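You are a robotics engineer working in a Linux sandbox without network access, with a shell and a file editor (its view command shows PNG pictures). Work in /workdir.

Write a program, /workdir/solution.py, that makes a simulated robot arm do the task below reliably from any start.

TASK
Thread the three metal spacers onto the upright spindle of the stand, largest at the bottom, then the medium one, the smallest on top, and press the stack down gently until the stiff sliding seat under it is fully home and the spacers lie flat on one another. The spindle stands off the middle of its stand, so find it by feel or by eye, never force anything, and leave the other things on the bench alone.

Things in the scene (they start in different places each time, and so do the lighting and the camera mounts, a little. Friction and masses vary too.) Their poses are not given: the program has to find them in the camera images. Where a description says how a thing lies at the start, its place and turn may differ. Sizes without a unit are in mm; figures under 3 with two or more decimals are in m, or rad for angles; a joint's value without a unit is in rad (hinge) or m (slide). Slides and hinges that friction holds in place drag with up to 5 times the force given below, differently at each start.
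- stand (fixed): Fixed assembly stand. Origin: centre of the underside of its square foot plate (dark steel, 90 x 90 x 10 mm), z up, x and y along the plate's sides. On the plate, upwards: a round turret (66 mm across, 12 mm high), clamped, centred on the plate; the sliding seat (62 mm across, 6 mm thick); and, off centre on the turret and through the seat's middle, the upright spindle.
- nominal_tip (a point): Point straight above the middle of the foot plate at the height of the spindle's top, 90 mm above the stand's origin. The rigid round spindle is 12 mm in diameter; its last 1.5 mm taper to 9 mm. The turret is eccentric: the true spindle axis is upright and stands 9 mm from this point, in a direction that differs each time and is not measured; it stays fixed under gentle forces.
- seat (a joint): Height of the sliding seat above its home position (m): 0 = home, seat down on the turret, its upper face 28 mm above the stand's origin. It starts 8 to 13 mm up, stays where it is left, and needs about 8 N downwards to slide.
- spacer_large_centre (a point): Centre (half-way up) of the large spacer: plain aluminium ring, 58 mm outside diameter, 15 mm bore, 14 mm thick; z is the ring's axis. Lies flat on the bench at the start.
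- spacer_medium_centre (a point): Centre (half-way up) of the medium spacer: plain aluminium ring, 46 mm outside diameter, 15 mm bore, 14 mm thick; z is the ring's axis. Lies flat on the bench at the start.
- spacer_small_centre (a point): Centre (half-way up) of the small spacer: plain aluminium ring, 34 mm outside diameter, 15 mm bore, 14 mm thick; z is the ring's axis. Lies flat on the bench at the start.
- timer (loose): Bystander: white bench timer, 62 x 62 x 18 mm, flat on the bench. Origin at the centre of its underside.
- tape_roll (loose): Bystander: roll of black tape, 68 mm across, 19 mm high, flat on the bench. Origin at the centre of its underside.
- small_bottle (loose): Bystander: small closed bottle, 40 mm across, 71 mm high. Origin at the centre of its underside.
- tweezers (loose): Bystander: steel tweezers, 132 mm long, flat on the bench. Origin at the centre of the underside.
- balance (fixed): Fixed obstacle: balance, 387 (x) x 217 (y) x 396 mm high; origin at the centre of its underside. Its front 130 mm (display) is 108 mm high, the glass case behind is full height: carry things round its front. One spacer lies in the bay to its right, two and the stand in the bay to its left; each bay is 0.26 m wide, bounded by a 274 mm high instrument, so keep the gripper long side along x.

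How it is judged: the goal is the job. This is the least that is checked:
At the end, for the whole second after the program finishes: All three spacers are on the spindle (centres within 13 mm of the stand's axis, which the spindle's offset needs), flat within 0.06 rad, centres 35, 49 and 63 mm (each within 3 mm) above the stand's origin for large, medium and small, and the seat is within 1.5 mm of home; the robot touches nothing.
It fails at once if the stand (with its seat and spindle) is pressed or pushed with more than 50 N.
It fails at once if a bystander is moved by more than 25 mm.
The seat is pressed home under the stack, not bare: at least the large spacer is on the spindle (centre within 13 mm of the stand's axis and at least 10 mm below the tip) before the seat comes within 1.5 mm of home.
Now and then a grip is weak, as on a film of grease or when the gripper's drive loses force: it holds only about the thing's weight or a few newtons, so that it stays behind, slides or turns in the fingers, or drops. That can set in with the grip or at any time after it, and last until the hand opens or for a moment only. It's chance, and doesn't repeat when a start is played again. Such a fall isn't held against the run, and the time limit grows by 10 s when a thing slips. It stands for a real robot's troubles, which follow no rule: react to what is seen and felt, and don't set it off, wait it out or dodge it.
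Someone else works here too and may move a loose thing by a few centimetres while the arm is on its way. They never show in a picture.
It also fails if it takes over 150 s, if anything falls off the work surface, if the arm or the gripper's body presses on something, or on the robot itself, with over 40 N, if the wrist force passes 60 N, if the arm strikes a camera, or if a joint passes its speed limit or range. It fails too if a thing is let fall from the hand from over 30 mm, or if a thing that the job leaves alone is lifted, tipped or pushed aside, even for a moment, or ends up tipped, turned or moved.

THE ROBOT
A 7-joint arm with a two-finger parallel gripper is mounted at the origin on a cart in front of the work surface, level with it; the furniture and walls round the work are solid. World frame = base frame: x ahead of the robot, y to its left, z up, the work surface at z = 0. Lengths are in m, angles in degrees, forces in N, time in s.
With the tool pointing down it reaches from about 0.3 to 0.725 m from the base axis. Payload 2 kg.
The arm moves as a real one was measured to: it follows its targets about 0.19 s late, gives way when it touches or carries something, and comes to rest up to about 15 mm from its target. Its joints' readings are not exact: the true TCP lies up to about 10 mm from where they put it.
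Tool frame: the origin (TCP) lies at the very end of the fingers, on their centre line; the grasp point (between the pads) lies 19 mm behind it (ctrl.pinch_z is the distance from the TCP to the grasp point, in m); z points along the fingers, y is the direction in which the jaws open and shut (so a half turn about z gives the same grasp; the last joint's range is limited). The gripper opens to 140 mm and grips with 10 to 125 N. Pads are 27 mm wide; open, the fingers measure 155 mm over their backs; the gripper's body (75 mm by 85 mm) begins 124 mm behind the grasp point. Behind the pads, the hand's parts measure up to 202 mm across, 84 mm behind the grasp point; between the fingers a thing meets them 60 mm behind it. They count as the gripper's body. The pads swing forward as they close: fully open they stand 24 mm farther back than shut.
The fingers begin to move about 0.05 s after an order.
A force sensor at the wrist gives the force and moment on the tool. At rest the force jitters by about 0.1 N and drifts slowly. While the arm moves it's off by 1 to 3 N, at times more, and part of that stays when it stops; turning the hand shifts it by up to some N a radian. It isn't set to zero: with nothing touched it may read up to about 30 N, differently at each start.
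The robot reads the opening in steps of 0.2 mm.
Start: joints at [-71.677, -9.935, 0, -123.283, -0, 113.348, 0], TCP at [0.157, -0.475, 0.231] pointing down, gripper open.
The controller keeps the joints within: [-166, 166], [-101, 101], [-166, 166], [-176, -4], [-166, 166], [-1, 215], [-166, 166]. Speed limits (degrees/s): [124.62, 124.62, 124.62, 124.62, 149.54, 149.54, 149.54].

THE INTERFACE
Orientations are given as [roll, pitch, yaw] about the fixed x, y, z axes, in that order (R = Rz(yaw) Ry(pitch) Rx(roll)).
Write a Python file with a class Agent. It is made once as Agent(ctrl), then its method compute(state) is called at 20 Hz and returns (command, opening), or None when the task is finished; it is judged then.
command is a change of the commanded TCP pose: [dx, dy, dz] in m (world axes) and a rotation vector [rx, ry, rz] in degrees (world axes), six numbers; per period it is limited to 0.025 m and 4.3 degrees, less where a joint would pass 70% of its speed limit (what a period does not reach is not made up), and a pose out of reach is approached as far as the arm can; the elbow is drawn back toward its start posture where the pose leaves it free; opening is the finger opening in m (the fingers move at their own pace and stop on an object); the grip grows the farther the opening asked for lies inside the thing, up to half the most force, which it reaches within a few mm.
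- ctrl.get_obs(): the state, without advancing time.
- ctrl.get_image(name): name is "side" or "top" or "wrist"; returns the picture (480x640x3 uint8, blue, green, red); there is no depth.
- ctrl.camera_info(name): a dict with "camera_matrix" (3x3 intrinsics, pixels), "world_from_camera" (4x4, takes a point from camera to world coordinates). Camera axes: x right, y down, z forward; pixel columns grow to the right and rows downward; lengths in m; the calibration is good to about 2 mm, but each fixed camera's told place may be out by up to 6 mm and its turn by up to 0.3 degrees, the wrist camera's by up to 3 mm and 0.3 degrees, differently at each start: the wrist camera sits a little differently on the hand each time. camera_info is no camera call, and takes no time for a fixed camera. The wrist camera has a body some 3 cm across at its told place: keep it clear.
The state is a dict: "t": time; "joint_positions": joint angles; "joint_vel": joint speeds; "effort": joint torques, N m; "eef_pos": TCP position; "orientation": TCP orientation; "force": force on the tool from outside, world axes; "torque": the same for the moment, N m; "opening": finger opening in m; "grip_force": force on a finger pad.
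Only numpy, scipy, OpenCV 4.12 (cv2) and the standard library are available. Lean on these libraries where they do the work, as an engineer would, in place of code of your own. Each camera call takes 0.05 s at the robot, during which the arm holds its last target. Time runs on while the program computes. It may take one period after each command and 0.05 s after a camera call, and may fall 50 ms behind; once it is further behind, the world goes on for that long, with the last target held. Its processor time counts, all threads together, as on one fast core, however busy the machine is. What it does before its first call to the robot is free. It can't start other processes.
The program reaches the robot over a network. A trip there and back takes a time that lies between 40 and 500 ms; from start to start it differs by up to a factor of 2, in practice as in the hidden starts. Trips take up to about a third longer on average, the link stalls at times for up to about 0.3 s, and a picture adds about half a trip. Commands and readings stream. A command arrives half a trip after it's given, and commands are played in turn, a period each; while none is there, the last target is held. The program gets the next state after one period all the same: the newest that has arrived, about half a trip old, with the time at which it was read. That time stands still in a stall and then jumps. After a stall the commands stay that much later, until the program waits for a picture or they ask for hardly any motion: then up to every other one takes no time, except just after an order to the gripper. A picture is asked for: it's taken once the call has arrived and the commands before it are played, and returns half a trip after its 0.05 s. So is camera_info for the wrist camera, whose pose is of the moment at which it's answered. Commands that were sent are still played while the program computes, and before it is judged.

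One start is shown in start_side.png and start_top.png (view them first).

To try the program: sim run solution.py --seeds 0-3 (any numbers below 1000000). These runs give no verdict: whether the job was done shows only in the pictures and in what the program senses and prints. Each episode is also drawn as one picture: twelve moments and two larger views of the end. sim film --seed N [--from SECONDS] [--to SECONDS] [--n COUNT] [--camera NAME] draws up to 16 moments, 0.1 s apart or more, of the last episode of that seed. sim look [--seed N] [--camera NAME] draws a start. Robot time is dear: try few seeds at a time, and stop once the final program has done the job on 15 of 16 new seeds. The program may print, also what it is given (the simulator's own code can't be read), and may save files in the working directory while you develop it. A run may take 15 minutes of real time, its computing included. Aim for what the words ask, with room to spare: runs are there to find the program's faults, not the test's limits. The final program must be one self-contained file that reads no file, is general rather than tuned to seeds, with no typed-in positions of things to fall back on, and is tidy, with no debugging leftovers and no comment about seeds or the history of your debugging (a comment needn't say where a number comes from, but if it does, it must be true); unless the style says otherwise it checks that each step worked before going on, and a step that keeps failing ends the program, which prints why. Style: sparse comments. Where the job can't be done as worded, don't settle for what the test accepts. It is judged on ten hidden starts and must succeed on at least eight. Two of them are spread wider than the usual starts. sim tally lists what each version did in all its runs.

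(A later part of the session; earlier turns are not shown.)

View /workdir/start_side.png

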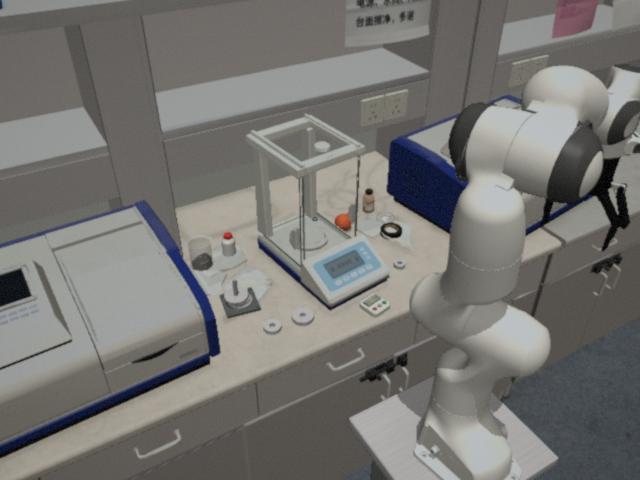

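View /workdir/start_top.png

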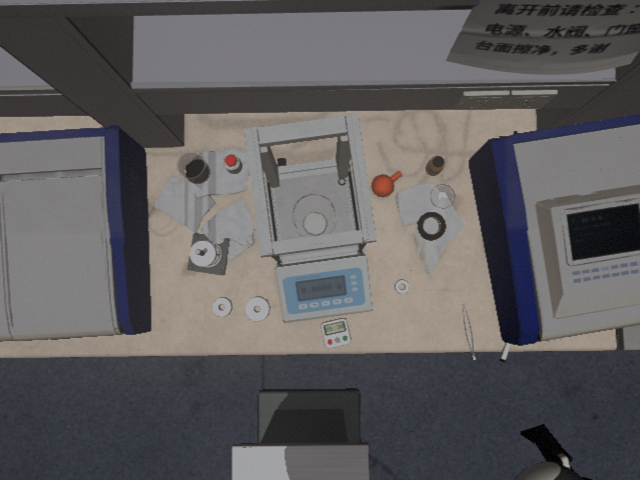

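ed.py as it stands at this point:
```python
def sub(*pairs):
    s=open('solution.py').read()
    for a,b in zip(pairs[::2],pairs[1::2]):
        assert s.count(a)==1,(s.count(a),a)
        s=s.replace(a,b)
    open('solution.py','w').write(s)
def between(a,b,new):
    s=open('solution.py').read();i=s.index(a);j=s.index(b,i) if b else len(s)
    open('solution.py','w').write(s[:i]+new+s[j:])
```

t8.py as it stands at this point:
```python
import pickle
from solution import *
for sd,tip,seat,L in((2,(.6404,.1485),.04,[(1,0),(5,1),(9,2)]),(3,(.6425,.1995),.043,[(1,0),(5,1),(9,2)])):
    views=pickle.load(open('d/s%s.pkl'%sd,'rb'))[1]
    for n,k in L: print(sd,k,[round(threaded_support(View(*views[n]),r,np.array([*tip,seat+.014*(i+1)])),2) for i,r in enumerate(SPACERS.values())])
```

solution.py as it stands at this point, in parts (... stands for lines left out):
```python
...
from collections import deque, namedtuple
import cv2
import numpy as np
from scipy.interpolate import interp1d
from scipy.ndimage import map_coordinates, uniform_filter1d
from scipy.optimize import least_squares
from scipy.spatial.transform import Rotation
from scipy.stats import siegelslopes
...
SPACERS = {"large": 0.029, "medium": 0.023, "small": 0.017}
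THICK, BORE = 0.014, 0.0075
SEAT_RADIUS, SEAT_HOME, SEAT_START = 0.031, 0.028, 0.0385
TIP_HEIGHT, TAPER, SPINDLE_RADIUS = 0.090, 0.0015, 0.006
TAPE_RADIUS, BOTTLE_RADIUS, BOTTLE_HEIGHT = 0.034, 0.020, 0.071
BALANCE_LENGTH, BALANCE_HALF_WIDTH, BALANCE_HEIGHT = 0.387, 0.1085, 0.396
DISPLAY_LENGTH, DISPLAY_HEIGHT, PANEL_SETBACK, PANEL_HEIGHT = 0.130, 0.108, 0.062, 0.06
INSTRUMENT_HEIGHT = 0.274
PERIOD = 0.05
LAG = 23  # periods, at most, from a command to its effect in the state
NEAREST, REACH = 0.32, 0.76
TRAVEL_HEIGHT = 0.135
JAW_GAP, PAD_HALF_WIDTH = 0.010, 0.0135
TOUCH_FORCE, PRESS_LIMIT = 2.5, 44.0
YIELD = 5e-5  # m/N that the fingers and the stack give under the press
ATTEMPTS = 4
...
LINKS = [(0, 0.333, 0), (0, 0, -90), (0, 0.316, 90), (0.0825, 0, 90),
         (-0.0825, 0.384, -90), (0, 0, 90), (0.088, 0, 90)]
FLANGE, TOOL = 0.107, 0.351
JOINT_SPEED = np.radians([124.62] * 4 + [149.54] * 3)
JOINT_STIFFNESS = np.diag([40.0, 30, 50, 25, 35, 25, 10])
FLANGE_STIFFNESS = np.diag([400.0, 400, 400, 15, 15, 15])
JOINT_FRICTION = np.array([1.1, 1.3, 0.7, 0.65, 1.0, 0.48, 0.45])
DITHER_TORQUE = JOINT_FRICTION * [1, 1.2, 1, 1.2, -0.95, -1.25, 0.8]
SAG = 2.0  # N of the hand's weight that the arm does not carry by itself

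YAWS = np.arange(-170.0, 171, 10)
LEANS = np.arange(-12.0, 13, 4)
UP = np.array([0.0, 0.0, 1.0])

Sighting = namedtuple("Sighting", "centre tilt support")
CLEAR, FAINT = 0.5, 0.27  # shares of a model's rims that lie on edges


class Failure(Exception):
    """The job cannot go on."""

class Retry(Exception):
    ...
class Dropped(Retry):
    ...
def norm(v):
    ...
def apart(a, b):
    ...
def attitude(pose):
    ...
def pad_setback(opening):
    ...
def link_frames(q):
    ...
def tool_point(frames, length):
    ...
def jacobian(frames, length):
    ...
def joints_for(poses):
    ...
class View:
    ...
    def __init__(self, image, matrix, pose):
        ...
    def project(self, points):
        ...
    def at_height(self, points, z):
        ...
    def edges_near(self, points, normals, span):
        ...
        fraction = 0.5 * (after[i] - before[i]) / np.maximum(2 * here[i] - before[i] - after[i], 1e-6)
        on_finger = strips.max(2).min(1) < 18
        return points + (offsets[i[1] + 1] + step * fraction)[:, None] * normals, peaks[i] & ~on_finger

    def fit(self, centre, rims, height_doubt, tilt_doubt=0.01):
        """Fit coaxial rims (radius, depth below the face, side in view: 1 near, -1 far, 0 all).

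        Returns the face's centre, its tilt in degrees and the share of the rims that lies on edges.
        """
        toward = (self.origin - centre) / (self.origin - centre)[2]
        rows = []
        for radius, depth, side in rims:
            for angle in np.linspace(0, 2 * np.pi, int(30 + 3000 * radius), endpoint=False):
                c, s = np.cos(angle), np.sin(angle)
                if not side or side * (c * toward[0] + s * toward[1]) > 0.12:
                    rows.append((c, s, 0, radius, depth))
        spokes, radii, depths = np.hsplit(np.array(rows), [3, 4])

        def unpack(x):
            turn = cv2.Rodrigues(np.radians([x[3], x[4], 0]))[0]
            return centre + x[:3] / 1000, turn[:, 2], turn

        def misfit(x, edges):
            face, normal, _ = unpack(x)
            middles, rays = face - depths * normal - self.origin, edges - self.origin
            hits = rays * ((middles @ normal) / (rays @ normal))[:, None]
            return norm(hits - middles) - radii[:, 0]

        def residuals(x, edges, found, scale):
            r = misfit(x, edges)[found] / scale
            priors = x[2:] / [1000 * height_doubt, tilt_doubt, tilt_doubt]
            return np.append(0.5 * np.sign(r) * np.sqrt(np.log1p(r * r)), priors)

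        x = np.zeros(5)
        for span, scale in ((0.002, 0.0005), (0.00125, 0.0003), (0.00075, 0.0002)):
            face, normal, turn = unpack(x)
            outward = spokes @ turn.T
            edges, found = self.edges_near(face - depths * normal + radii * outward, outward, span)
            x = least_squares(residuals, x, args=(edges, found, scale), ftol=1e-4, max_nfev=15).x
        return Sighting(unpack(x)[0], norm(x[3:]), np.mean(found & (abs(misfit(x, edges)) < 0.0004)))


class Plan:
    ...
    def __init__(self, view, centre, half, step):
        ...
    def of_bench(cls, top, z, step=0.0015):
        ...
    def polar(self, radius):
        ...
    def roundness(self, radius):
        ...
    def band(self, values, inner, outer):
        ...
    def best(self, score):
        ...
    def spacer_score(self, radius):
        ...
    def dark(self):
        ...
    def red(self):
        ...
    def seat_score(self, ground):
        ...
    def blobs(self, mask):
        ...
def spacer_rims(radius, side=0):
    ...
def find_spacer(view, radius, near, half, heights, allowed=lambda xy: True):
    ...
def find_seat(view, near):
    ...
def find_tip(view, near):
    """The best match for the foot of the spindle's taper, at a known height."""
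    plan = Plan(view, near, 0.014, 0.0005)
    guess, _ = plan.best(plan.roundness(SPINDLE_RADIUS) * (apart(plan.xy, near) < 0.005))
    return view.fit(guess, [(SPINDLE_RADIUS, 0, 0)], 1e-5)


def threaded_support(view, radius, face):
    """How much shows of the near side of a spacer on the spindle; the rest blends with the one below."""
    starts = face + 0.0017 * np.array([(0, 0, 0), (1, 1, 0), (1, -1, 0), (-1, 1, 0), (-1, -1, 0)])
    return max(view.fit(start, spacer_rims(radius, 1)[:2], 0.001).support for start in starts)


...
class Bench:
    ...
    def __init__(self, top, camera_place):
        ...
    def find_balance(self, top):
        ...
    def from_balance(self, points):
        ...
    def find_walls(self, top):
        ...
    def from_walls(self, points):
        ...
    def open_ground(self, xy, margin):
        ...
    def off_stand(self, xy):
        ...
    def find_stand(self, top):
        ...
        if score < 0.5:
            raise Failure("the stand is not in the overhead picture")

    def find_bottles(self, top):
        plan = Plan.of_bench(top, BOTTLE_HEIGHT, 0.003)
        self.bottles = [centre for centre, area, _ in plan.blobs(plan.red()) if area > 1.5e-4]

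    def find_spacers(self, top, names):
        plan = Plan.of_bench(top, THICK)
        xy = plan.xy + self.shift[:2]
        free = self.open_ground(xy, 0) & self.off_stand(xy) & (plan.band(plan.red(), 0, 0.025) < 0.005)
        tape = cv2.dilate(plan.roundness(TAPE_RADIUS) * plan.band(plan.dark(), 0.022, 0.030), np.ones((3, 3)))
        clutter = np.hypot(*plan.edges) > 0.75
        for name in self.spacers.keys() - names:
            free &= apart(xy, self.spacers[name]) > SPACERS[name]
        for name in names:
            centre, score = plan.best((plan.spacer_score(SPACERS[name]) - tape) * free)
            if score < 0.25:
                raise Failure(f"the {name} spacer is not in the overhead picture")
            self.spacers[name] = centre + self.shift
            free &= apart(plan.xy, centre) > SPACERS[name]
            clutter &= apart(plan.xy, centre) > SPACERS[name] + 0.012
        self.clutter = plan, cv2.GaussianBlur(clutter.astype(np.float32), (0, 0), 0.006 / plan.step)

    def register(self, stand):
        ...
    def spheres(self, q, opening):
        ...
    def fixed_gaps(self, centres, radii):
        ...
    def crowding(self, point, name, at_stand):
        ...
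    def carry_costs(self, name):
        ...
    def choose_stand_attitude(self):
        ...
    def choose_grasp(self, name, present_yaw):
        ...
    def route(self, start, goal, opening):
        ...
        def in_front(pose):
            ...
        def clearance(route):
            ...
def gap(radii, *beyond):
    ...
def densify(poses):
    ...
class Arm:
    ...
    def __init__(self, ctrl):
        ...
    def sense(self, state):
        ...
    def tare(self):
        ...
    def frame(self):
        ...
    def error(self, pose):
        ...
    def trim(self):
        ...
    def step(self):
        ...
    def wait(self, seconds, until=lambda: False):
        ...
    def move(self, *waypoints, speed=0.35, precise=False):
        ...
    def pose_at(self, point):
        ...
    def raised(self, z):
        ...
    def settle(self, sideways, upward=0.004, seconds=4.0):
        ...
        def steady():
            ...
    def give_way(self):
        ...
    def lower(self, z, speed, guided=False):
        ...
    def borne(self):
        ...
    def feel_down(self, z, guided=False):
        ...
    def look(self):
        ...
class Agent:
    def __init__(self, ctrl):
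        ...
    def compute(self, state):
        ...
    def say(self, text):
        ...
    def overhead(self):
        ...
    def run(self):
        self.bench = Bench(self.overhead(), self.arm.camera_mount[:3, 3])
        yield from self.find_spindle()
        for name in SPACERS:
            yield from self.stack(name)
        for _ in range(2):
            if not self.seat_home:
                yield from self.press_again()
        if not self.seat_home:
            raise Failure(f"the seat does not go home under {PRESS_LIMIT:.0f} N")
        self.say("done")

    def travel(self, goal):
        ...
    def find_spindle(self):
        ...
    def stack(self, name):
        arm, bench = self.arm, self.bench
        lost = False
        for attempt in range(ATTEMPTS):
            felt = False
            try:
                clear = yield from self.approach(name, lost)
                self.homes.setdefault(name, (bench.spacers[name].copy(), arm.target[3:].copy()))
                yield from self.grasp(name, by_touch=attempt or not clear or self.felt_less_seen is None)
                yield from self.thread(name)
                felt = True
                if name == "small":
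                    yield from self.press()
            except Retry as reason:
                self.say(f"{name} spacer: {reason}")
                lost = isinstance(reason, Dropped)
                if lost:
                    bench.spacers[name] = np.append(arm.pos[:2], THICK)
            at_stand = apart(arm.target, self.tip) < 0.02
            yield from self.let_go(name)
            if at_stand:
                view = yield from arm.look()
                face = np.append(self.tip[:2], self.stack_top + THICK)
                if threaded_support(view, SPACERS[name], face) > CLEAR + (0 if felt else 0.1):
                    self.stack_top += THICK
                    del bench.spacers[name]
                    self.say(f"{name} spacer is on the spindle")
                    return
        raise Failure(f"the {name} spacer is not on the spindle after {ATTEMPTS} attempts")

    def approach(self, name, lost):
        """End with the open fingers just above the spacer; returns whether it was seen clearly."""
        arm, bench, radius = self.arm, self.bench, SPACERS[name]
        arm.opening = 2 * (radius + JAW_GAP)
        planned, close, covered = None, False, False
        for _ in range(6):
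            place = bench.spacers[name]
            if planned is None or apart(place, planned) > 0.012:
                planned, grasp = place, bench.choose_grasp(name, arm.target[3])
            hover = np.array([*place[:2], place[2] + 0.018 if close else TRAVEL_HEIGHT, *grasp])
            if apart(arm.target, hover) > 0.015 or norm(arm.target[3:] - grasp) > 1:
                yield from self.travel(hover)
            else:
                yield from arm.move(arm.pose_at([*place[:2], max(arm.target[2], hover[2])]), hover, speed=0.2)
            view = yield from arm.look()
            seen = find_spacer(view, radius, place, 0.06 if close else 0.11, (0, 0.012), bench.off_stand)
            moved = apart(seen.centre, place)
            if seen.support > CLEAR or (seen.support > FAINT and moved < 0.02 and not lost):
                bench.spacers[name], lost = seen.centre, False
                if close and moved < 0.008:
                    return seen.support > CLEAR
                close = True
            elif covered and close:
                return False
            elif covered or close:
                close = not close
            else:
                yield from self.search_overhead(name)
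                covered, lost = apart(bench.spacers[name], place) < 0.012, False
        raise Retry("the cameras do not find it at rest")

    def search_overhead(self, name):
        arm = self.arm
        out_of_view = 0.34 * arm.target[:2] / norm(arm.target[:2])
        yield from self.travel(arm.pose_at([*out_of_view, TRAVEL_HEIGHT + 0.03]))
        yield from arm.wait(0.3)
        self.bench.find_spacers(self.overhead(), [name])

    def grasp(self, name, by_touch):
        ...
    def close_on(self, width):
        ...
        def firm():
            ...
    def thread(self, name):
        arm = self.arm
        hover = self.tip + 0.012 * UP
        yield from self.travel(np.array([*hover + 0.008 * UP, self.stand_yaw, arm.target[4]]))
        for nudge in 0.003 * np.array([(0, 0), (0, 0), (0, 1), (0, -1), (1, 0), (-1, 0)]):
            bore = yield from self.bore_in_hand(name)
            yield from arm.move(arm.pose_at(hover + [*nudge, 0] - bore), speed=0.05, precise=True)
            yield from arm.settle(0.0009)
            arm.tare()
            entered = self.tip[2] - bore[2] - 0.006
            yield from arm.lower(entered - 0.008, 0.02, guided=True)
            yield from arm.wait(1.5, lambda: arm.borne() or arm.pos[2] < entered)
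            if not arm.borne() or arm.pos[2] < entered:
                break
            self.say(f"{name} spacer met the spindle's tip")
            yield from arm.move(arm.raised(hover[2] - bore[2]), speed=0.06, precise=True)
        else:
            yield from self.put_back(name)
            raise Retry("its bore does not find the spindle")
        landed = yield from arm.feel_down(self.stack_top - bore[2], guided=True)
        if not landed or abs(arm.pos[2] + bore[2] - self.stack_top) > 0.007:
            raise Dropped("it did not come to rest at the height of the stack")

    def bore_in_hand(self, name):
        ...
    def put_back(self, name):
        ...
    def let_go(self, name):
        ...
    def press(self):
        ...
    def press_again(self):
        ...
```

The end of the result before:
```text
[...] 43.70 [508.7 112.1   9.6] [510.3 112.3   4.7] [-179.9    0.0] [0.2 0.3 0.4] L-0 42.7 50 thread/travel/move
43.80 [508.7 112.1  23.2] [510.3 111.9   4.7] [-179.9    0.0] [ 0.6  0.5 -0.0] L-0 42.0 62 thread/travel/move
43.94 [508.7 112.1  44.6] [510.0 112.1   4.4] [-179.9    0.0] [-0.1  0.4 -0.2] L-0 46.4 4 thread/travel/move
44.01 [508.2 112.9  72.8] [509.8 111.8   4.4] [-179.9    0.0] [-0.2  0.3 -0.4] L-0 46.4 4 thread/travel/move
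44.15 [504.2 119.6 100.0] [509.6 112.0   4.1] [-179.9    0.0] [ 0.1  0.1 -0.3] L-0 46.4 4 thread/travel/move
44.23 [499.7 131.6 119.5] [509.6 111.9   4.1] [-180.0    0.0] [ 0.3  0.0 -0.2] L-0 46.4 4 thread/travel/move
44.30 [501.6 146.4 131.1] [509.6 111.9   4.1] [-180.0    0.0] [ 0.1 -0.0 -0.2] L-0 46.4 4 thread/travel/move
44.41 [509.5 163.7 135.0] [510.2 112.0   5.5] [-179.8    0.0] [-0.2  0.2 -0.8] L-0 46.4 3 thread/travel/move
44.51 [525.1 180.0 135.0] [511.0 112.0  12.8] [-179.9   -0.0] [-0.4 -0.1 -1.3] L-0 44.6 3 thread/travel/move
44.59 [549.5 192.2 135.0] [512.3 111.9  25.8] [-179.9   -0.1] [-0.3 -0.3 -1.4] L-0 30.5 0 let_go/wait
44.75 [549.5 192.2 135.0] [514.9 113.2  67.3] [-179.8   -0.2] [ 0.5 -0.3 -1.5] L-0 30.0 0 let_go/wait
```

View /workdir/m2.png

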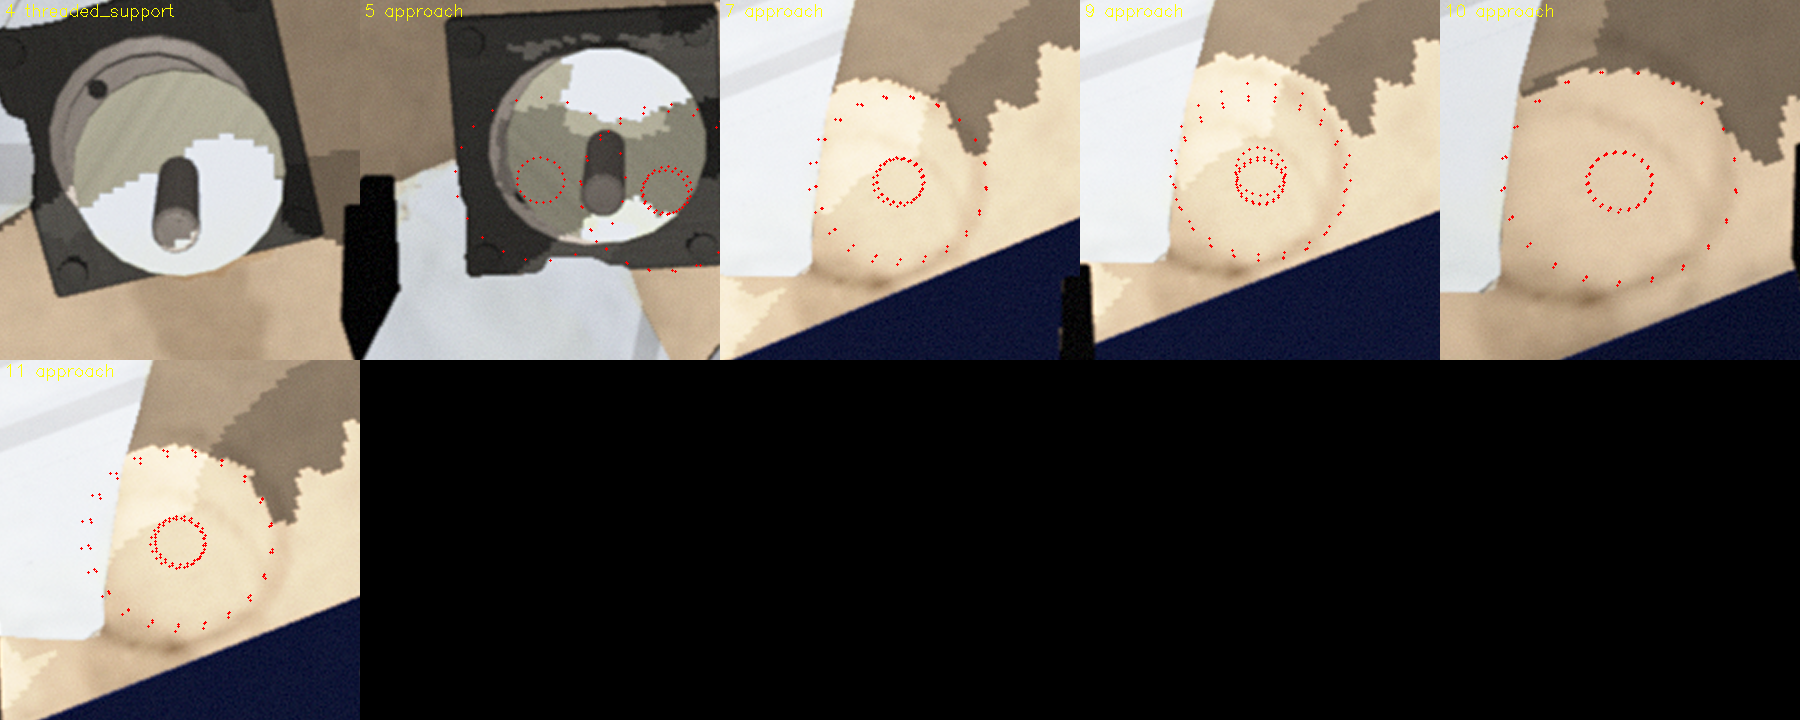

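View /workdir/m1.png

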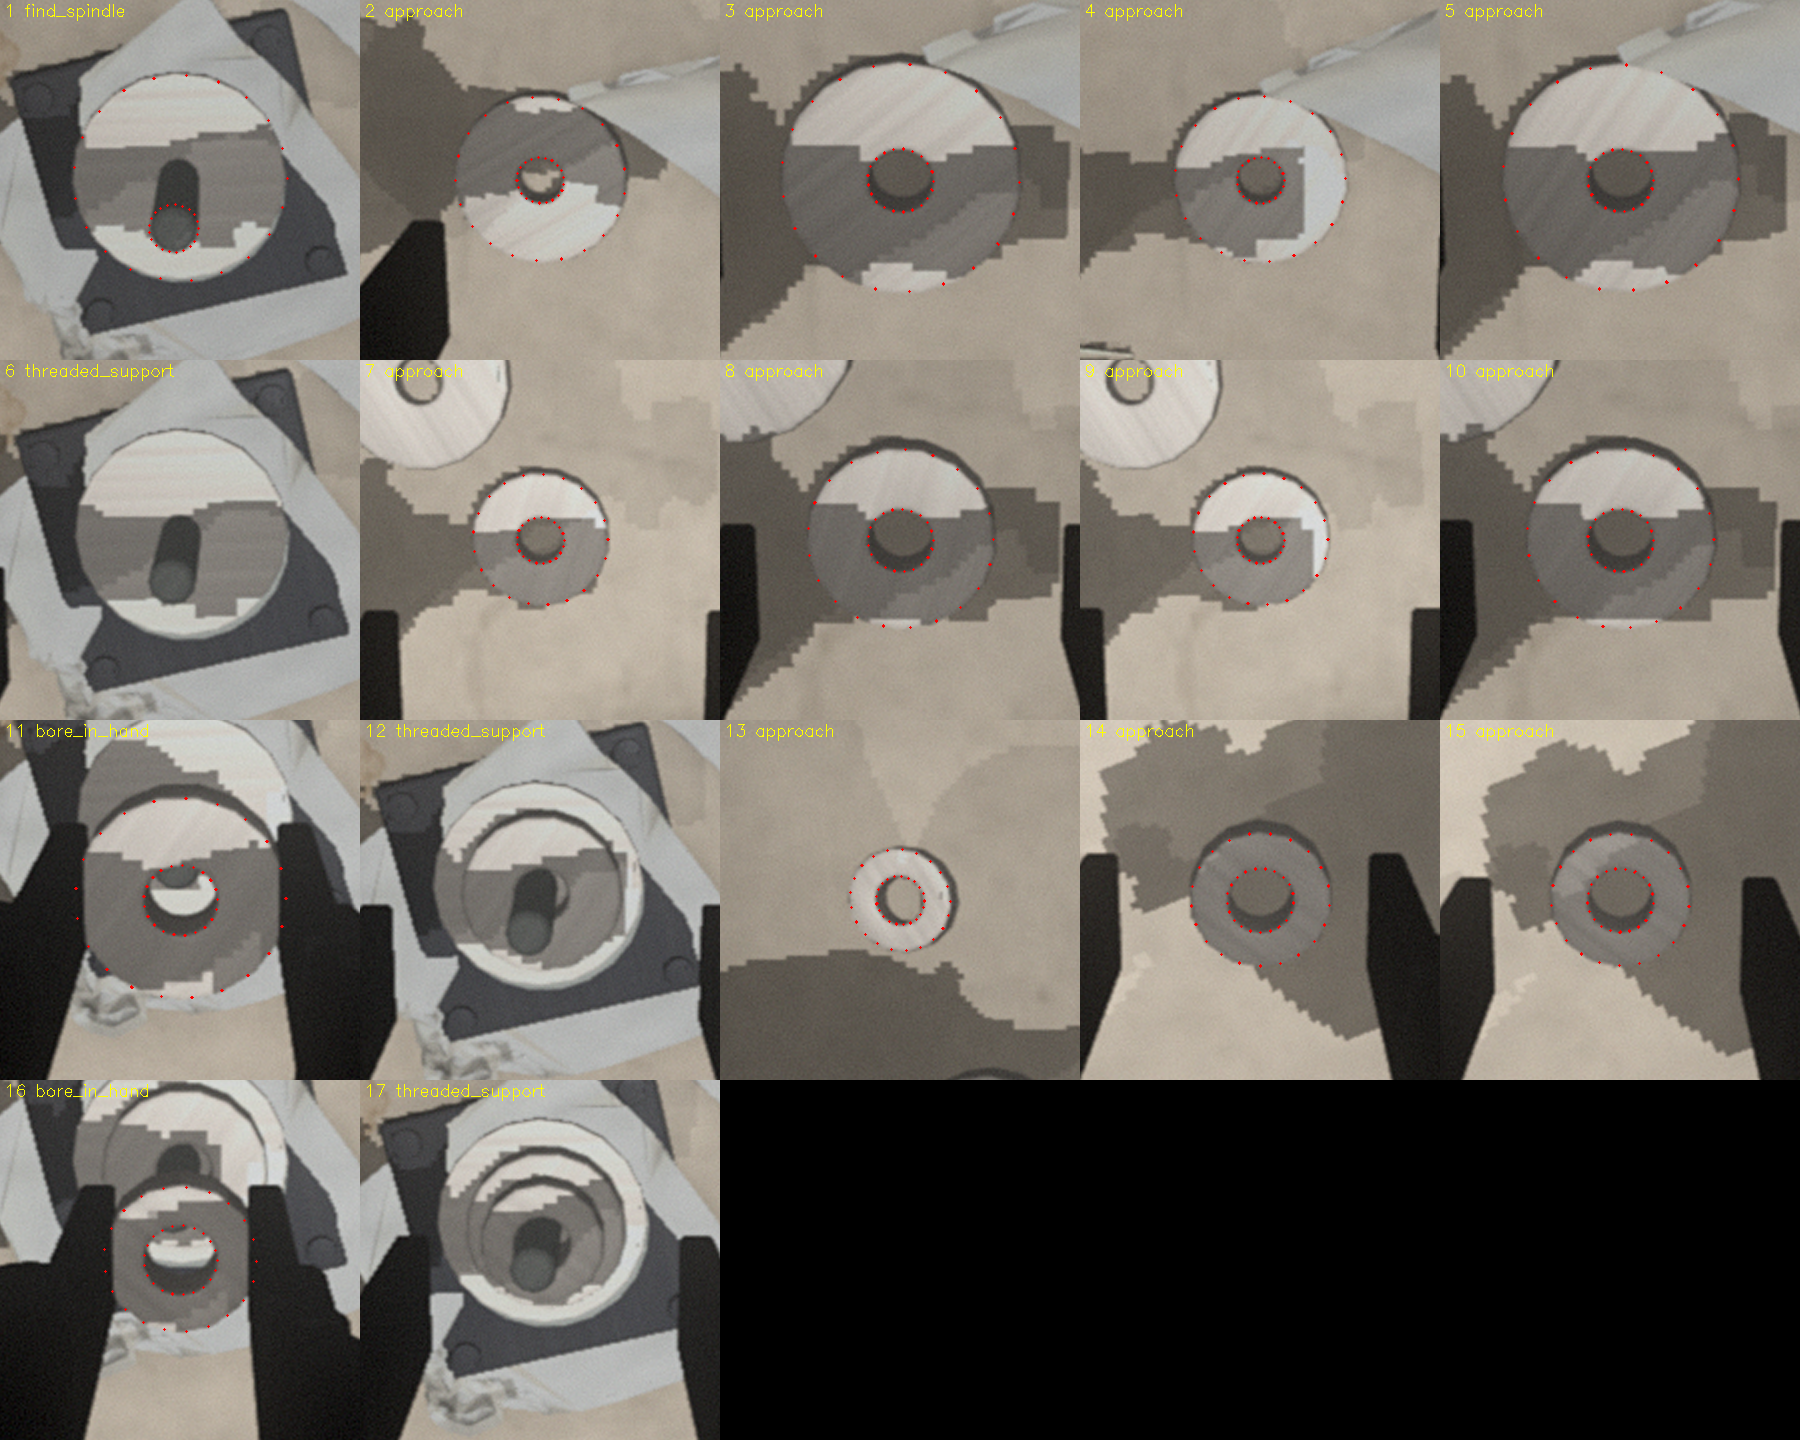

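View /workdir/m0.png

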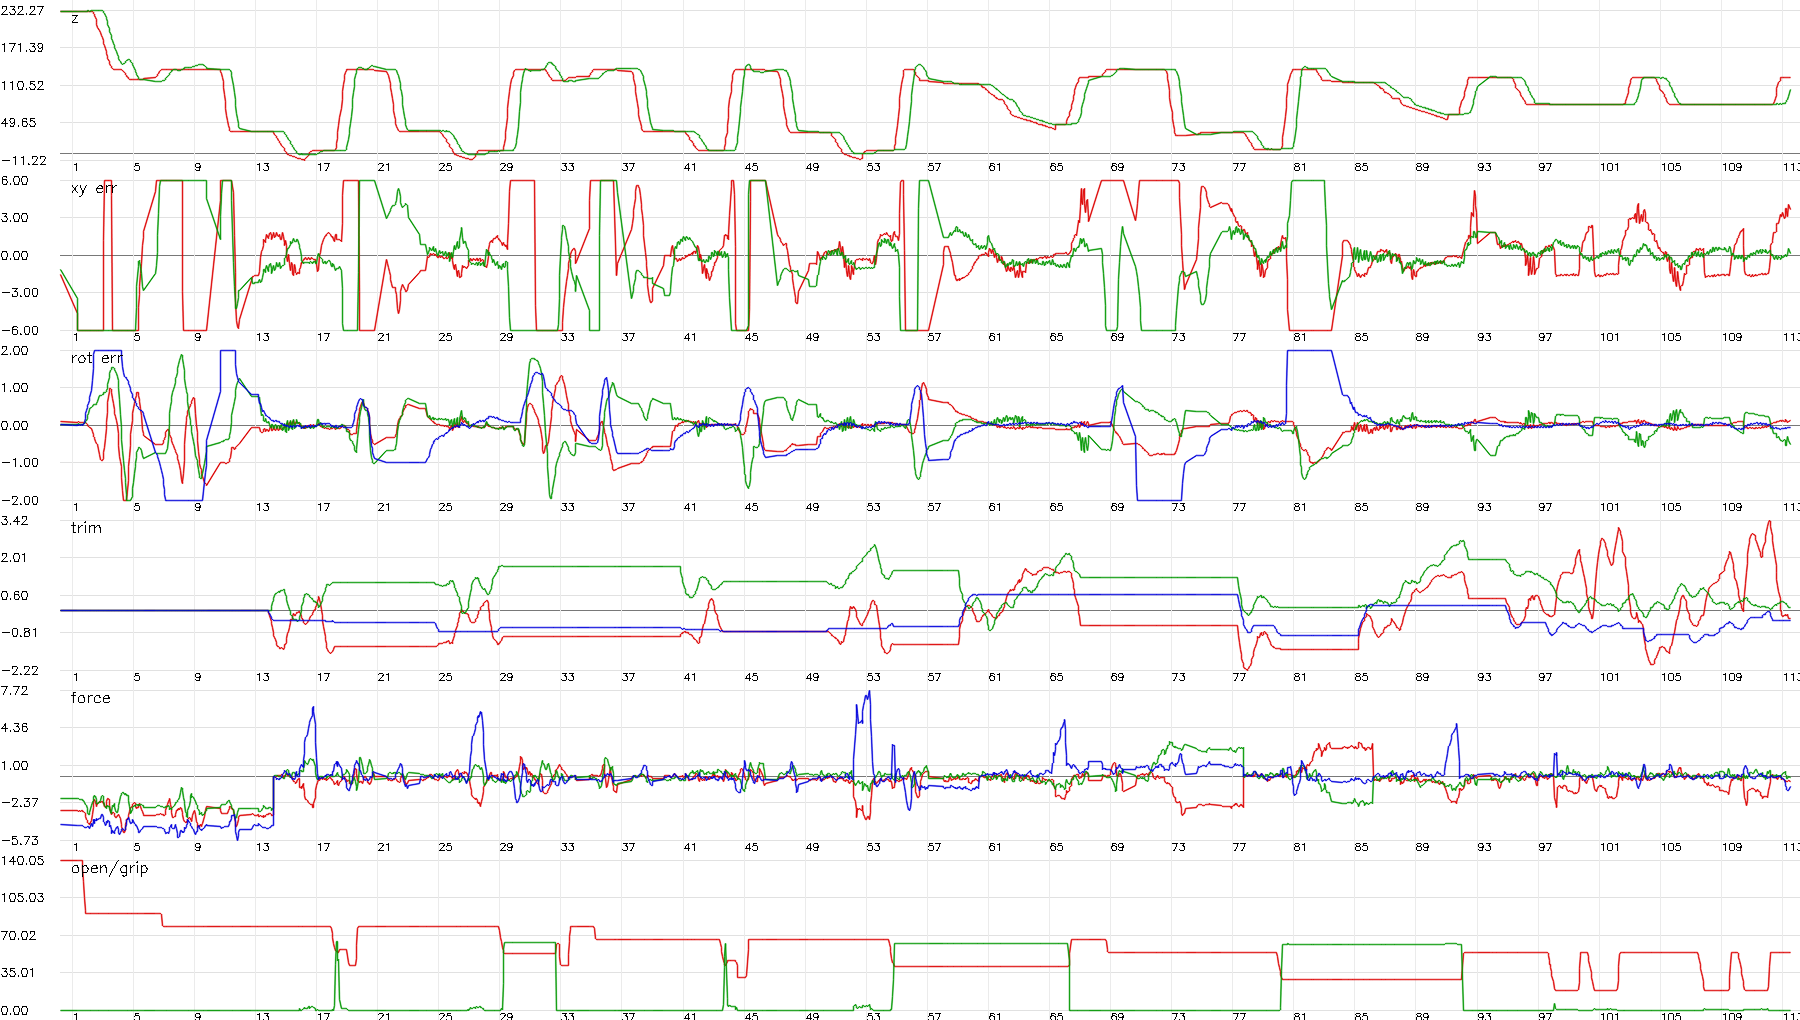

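```bash
cd /workdir; python3 - <<'E'
from ed import *
sub('"centre tilt support"','"centre tilt support by_rim"',
"        return Sighting(unpack(x)[0], norm(x[3:]), np.mean(found & (abs(misfit(x, edges)) < 0.0004)))",
"""        on_edge = found & (abs(misfit(x, edges)) < 0.0004)
        by_rim = [on_edge[owners[:, 0] == i].sum() / max(1, (owners == i).sum()) for i in range(len(rims))]
        return Sighting(unpack(x)[0], norm(x[3:]), on_edge.mean(), by_rim)""",
"for radius, depth, side in rims:","for i, (radius, depth, side) in enumerate(rims):","(c, s, 0, radius, depth)","(c, s, 0, radius, depth, i)",
"spokes, radii, depths = np.hsplit(np.array(rows), [3, 4])","spokes, radii, depths, owners = np.hsplit(np.array(rows), [3, 4, 5])",
"    return max(view.fit(start, spacer_rims(radius, 1)[:2], 0.001).support for start in starts)",
"""    sightings = [view.fit(start, spacer_rims(radius, 1)[:2], 0.001) for start in starts]
    return max(min(seen.by_rim) * (apart(seen.centre, face) < 0.004) for seen in sightings)""")
E
echo 'def Sighting(*a): return a
class Sighting(tuple):
    def __new__(c,*a): return tuple.__new__(c,a)' > program.py
cat > t8.py <<'E'
import pickle,sys
from solution import *
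np.set_printoptions(precision=2,suppress=True,floatmode='fixed')
for sd in sys.argv[1:]:
    log,views,fits=pickle.load(open('d/s%s.pkl'%sd,'rb'));seen=set();print(sd,end=': ');Rs=list(SPACERS.values())
    for n,c,rims,a,r,who,st in fits:
        if who=='threaded_support' or (who=='stack' and len(rims)==2):
            if n in seen: continue
            k=np.argmin(abs(np.array(Rs)-rims[0][0]))
            if not seen: print('bare %.2f'%threaded_support(View(*views[1]),Rs[0],c),end=' | ')
            seen.add(n);v=View(*views[n]);print(k,np.array([threaded_support(v,Rs[j],c+(j-k)*THICK*UP) for j in range(k,min(3,k+2))]),end=' ')
    print()
E
python3 t8.py 3 4 5 6 7 8 9 117 118 121 124
python3 - <<'E'
import pickle,cv2,numpy as np
v=pickle.load(open('/workdir/d/s8.pkl','rb'))[1]
cv2.imwrite('/workdir/m0.png',np.vstack([np.hstack([v[4][0],v[5][0]]),np.hstack([v[0][0],v[6][0]])]))
E
```

View /workdir/m0.png

```text
3: bare 0.21 | 0 [0.82 0.14] 1 [0.83 0.21] 2 [0.26] 
4: bare 0.23 | 0 [0.76 0.21] 1 [0.97 0.16] 2 [0.91] 
5: bare 0.55 | 0 [0.88 0.21] 1 [0.97 0.24] 2 [0.97] 
6: bare 0.30 | 0 [0.95 0.18] 1 [0.94 0.17] 2 [0.96] 
7: bare 0.28 | 0 [0.88 0.15] 1 [0.22 0.23] 1 [0.87 0.25] 2 [0.93] 
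8: bare 0.20 | 0 [0.30 0.17] 
9: bare 0.31 | 0 [0.30 0.17] 1 [0.74 0.31] 2 [0.79] 
117: bare 0.16 | 0 [0.93 0.22] 1 [1.00 0.10] 2 [1.00] 
118: bare 0.07 | 0 [0.66 0.18] 1 [0.93 0.16] 2 [0.87] 
121: bare 0.11 | 0 [0.36 0.21] 1 [0.92 0.16] 2 [0.88] 
124: bare 0.29 | 0 [0.80 0.18] 1 [0.74 0.14] 2 [0.97]
```

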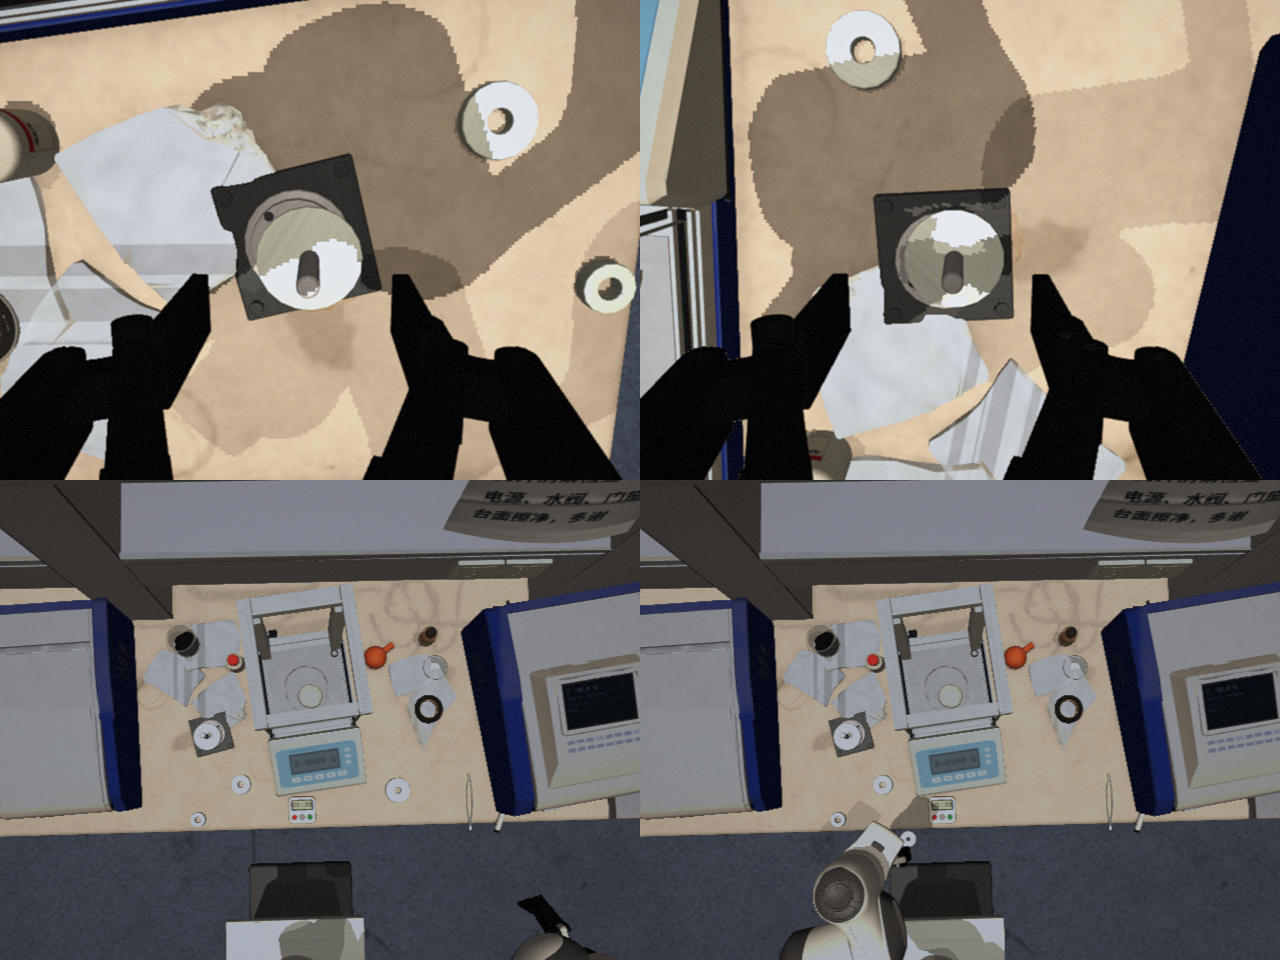

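```bash
cd /workdir; python3 - <<'E'
from ed import *
sub("def threaded_support(view, radius, face):","def threaded_support(view, radius, face, slack):","face) < 0.004) for","face) < slack) for",
"""                if threaded_support(view, SPACERS[name], face) > CLEAR + (0 if felt else 0.1):""",
"""                slack, needed = (0.008, 0.4) if felt else (0.005, 0.62)
                if threaded_support(view, SPACERS[name], face, slack) > needed:""",
"lost = isinstance(reason, Dropped)\n","lost = isinstance(reason, Dropped) and apart(arm.pos, bench.spacers[name]) > 0.02\n",
"""            if seen.support > CLEAR or (seen.support > FAINT and moved < 0.02 and not lost):""",
"""            glimpsed = min(seen.support, seen.by_rim[2]) > FAINT and moved < 0.02 and not lost
            if seen.support > CLEAR or glimpsed:""",
"self.search_overhead(name)","self.search_overhead(name, 0.4 if lost else 0.3)","def search_overhead(self, name)","def search_overhead(self, name, least_score)",
"self.overhead(), [name])","self.overhead(), [name], least_score)","def find_spacers(self, top, names)","def find_spacers(self, top, names, least_score=0.25)","if score < 0.25:","if score < least_score:",
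"""        if not landed or abs(arm.pos[2] + bore[2] - self.stack_top) > 0.007:
""","""        above_stack = arm.pos[2] + bore[2] - self.stack_top
        if above_stack < -0.010:
            yield from self.put_back(name)
            yield from self.let_go(name)
            raise Failure(f"the stack under the {name} spacer is lower than it should be")
        if not landed or above_stack > 0.007:
""",
'''raise Failure(f"the seat does not go home under {PRESS_LIMIT:.0f} N")''','''raise Failure("the seat was not felt to go home")''',
'''        Returns the face's centre, its tilt in degrees and the share of the rims that lies on edges.''','''        Returns the face's centre, its tilt in degrees and the share of all rims, and of each, that lies on edges.''',
"        planned, close, covered = None, False, False\n","        planned, close = None, False\n        covered = False  # seen from overhead but hidden from the wrist camera\n")
E
sed -i 's/Rs\[0\],c)/Rs[0],c,.005)/; s/THICK\*UP) for/THICK*UP,.008) for/' t8.py; python3 t8.py 3 5 8 9 118 121
python3 - <<'E'
import pickle
from solution import *
views=pickle.load(open('d/s8.pkl','rb'))[1]
for n in(7,9,10): print(find_spacer(View(*views[n]),.029,np.array([.682,.322,.014]),.06,(0,.012))[2:])
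views,fits=pickle.load(open('d/s9.pkl','rb'))[1:];print(threaded_support(View(*views[6]),.029,[f[1] for f in fits if f[0]==6][0],.005))
E
time sim run solution.py --seeds 1000-1007
```

```text
3: bare 0.21 | 0 [0.82 0.14] 1 [0.83 0.21] 2 [0.62] 
5: bare 0.55 | 0 [0.88 0.29] 1 [0.97 0.32] 2 [0.97] 
8: bare 0.25 | 0 [0.30 0.17] 
9: bare 0.31 | 0 [0.30 0.17] 1 [0.74 0.31] 2 [0.79] 
118: bare 0.07 | 0 [0.66 0.32] 1 [0.93 0.16] 2 [0.87] 
121: bare 0.20 | 0 [0.36 0.21] 1 [0.92 0.16] 2 [0.88] 
(np.float64(0.20689655172413793), [np.float64(0.2543859649122807), np.float64(0.20454545454545456), np.float64(0.18867924528301888), np.float64(0.0)])
(np.float64(0.1853448275862069), [np.float64(0.3157894736842105), np.float64(0.15555555555555556), np.float64(0.0), np.float64(0.0)])
(np.float64(0.2301255230125523), [np.float64(0.3333333333333333), np.float64(0.3469387755102041), np.float64(0.0), np.float64(0.0)])
0.3
seed 1000: ran (74.13 s, 1.02 s of it while the program computed)
  peaks (forces smoothed over 0.04 s; joint_speed as a share of its limit): {'wrist_N': 22.82, 'joint_speed': 0.52}; upsets: ['spacer_large was moved 30 mm at 2.8 s']
  printed:
      6.3 s  spindle found
     31.2 s  large spacer is on the spindle
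     49.7 s  medium spacer is on the spindle
     69.1 s  the seat slid 8.7 mm at 11 N and stands under 19 N
     72.7 s  small spacer is on the spindle
     72.7 s  done
seed 1001: ran (85.08 s, 1.05 s of it while the program computed)
  peaks (forces smoothed over 0.04 s; joint_speed as a share of its limit): {'wrist_N': 25.98, 'joint_speed': 0.48}; upsets: ['spacer_large was moved 31 mm at 4.5 s']
  printed:
      6.9 s  spindle found
     32.0 s  large spacer is on the spindle
     53.7 s  medium spacer is on the spindle
     79.6 s  the seat slid 8.6 mm at 11 N and stands under 19 N
     83.4 s  small spacer is on the spindle
     83.4 s  done
seed 1002: ran (87.29 s, 1.32 s of it while the program computed)
  peaks (forces smoothed over 0.04 s; joint_speed as a share of its limit): {'wrist_N': 23.64, 'joint_speed': 0.37}
  printed:
      5.9 s  spindle found
     17.1 s  large spacer: it slipped out of the fingers
     40.7 s  large spacer is on the spindle
     59.8 s  medium spacer is on the spindle
     82.0 s  the seat slid 10.7 mm at 11 N and stands under 18 N
     85.8 s  small spacer is on the spindle
     85.8 s  done
seed 1003: ran (76.07 s, 1.11 s of it while the program computed)
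  peaks (forces smoothed over 0.04 s; joint_speed as a share of its limit): {'wrist_N': 23.75, 'joint_speed': 0.53}; upsets: ['spacer_large was moved 34 mm at 3.7 s']
  printed:
      6.3 s  spindle found
     27.6 s  large spacer is on the spindle
     47.2 s  medium spacer is on the spindle
     71.0 s  the seat slid 10.7 mm at 11 N and stands under 19 N
     74.6 s  small spacer is on the spindle
     74.6 s  done
seed 1004: ran (82.57 s, 1.12 s of it while the program computed)
  peaks (forces smoothed over 0.04 s; joint_speed as a share of its limit): {'wrist_N': 24.34, 'joint_speed': 0.49}; upsets: ['spacer_large was moved 32 mm at 3.2 s']
  printed:
      6.8 s  spindle found
     33.8 s  large spacer is on the spindle
     55.5 s  medium spacer is on the spindle
     77.3 s  the seat slid 12.3 mm at 11 N and stands under 18 N
     81.0 s  small spacer is on the spindle
     81.0 s  done
seed 1005: ran (97.19 s, 1.56 s of it while the program computed)
  peaks (forces smoothed over 0.04 s; joint_speed as a share of its limit): {'wrist_N': 25.77, 'joint_speed': 0.49}
  printed:
      7.0 s  spindle found
     32.1 s  large spacer is on the spindle
     42.7 s  medium spacer: it slipped out of the fingers
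     67.2 s  medium spacer is on the spindle
     91.9 s  the seat slid 12.9 mm at 12 N and stands under 19 N
     95.6 s  small spacer is on the spindle
     95.6 s  done
seed 1006: ran (74.46 s, 1.15 s of it while the program computed)
  peaks (forces smoothed over 0.04 s; joint_speed as a share of its limit): {'wrist_N': 23.21, 'joint_speed': 0.49}; upsets: ['spacer_large was moved 27 mm at 3.7 s']
  printed:
      6.2 s  spindle found
     28.8 s  large spacer is on the spindle
     47.8 s  medium spacer is on the spindle
     69.6 s  the seat slid 9.0 mm at 11 N and stands under 18 N
     72.9 s  small spacer is on the spindle
     72.9 s  done
seed 1007: ran (82.91 s, 1.25 s of it while the program computed)
  peaks (forces smoothed over 0.04 s; joint_speed as a share of its limit): {'wrist_N': 24.54, 'joint_speed': 0.49}; upsets: ['spacer_large was moved 19 mm at 4.0 s']
  printed:
      7.0 s  spindle found
     31.7 s  large spacer is on the spindle
     56.3 s  medium spacer is on the spindle
     77.6 s  the seat slid 12.0 mm at 11 N and stands under 18 N
     81.2 s  small spacer is on the spindle
     81.2 s  done
seed 1000 drawn, picture: /workdir/pics/film_38_1000.png
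seed 1001 drawn, picture: /workdir/pics/film_38_1001.png
seed 1002 drawn, picture: /workdir/pics/film_38_1002.png
seed 1003 drawn, picture: /workdir/pics/film_38_1003.png
seed 1004 drawn, picture: /workdir/pics/film_38_1004.png
seed 1005 drawn, picture: /workdir/pics/film_38_1005.png
seed 1006 drawn, picture: /workdir/pics/film_38_1006.png
seed 1007 drawn, picture: /workdir/pics/film_38_1007.png
8 run

real	4m5.004s
user	0m0.027s
sys	0m0.008s
```

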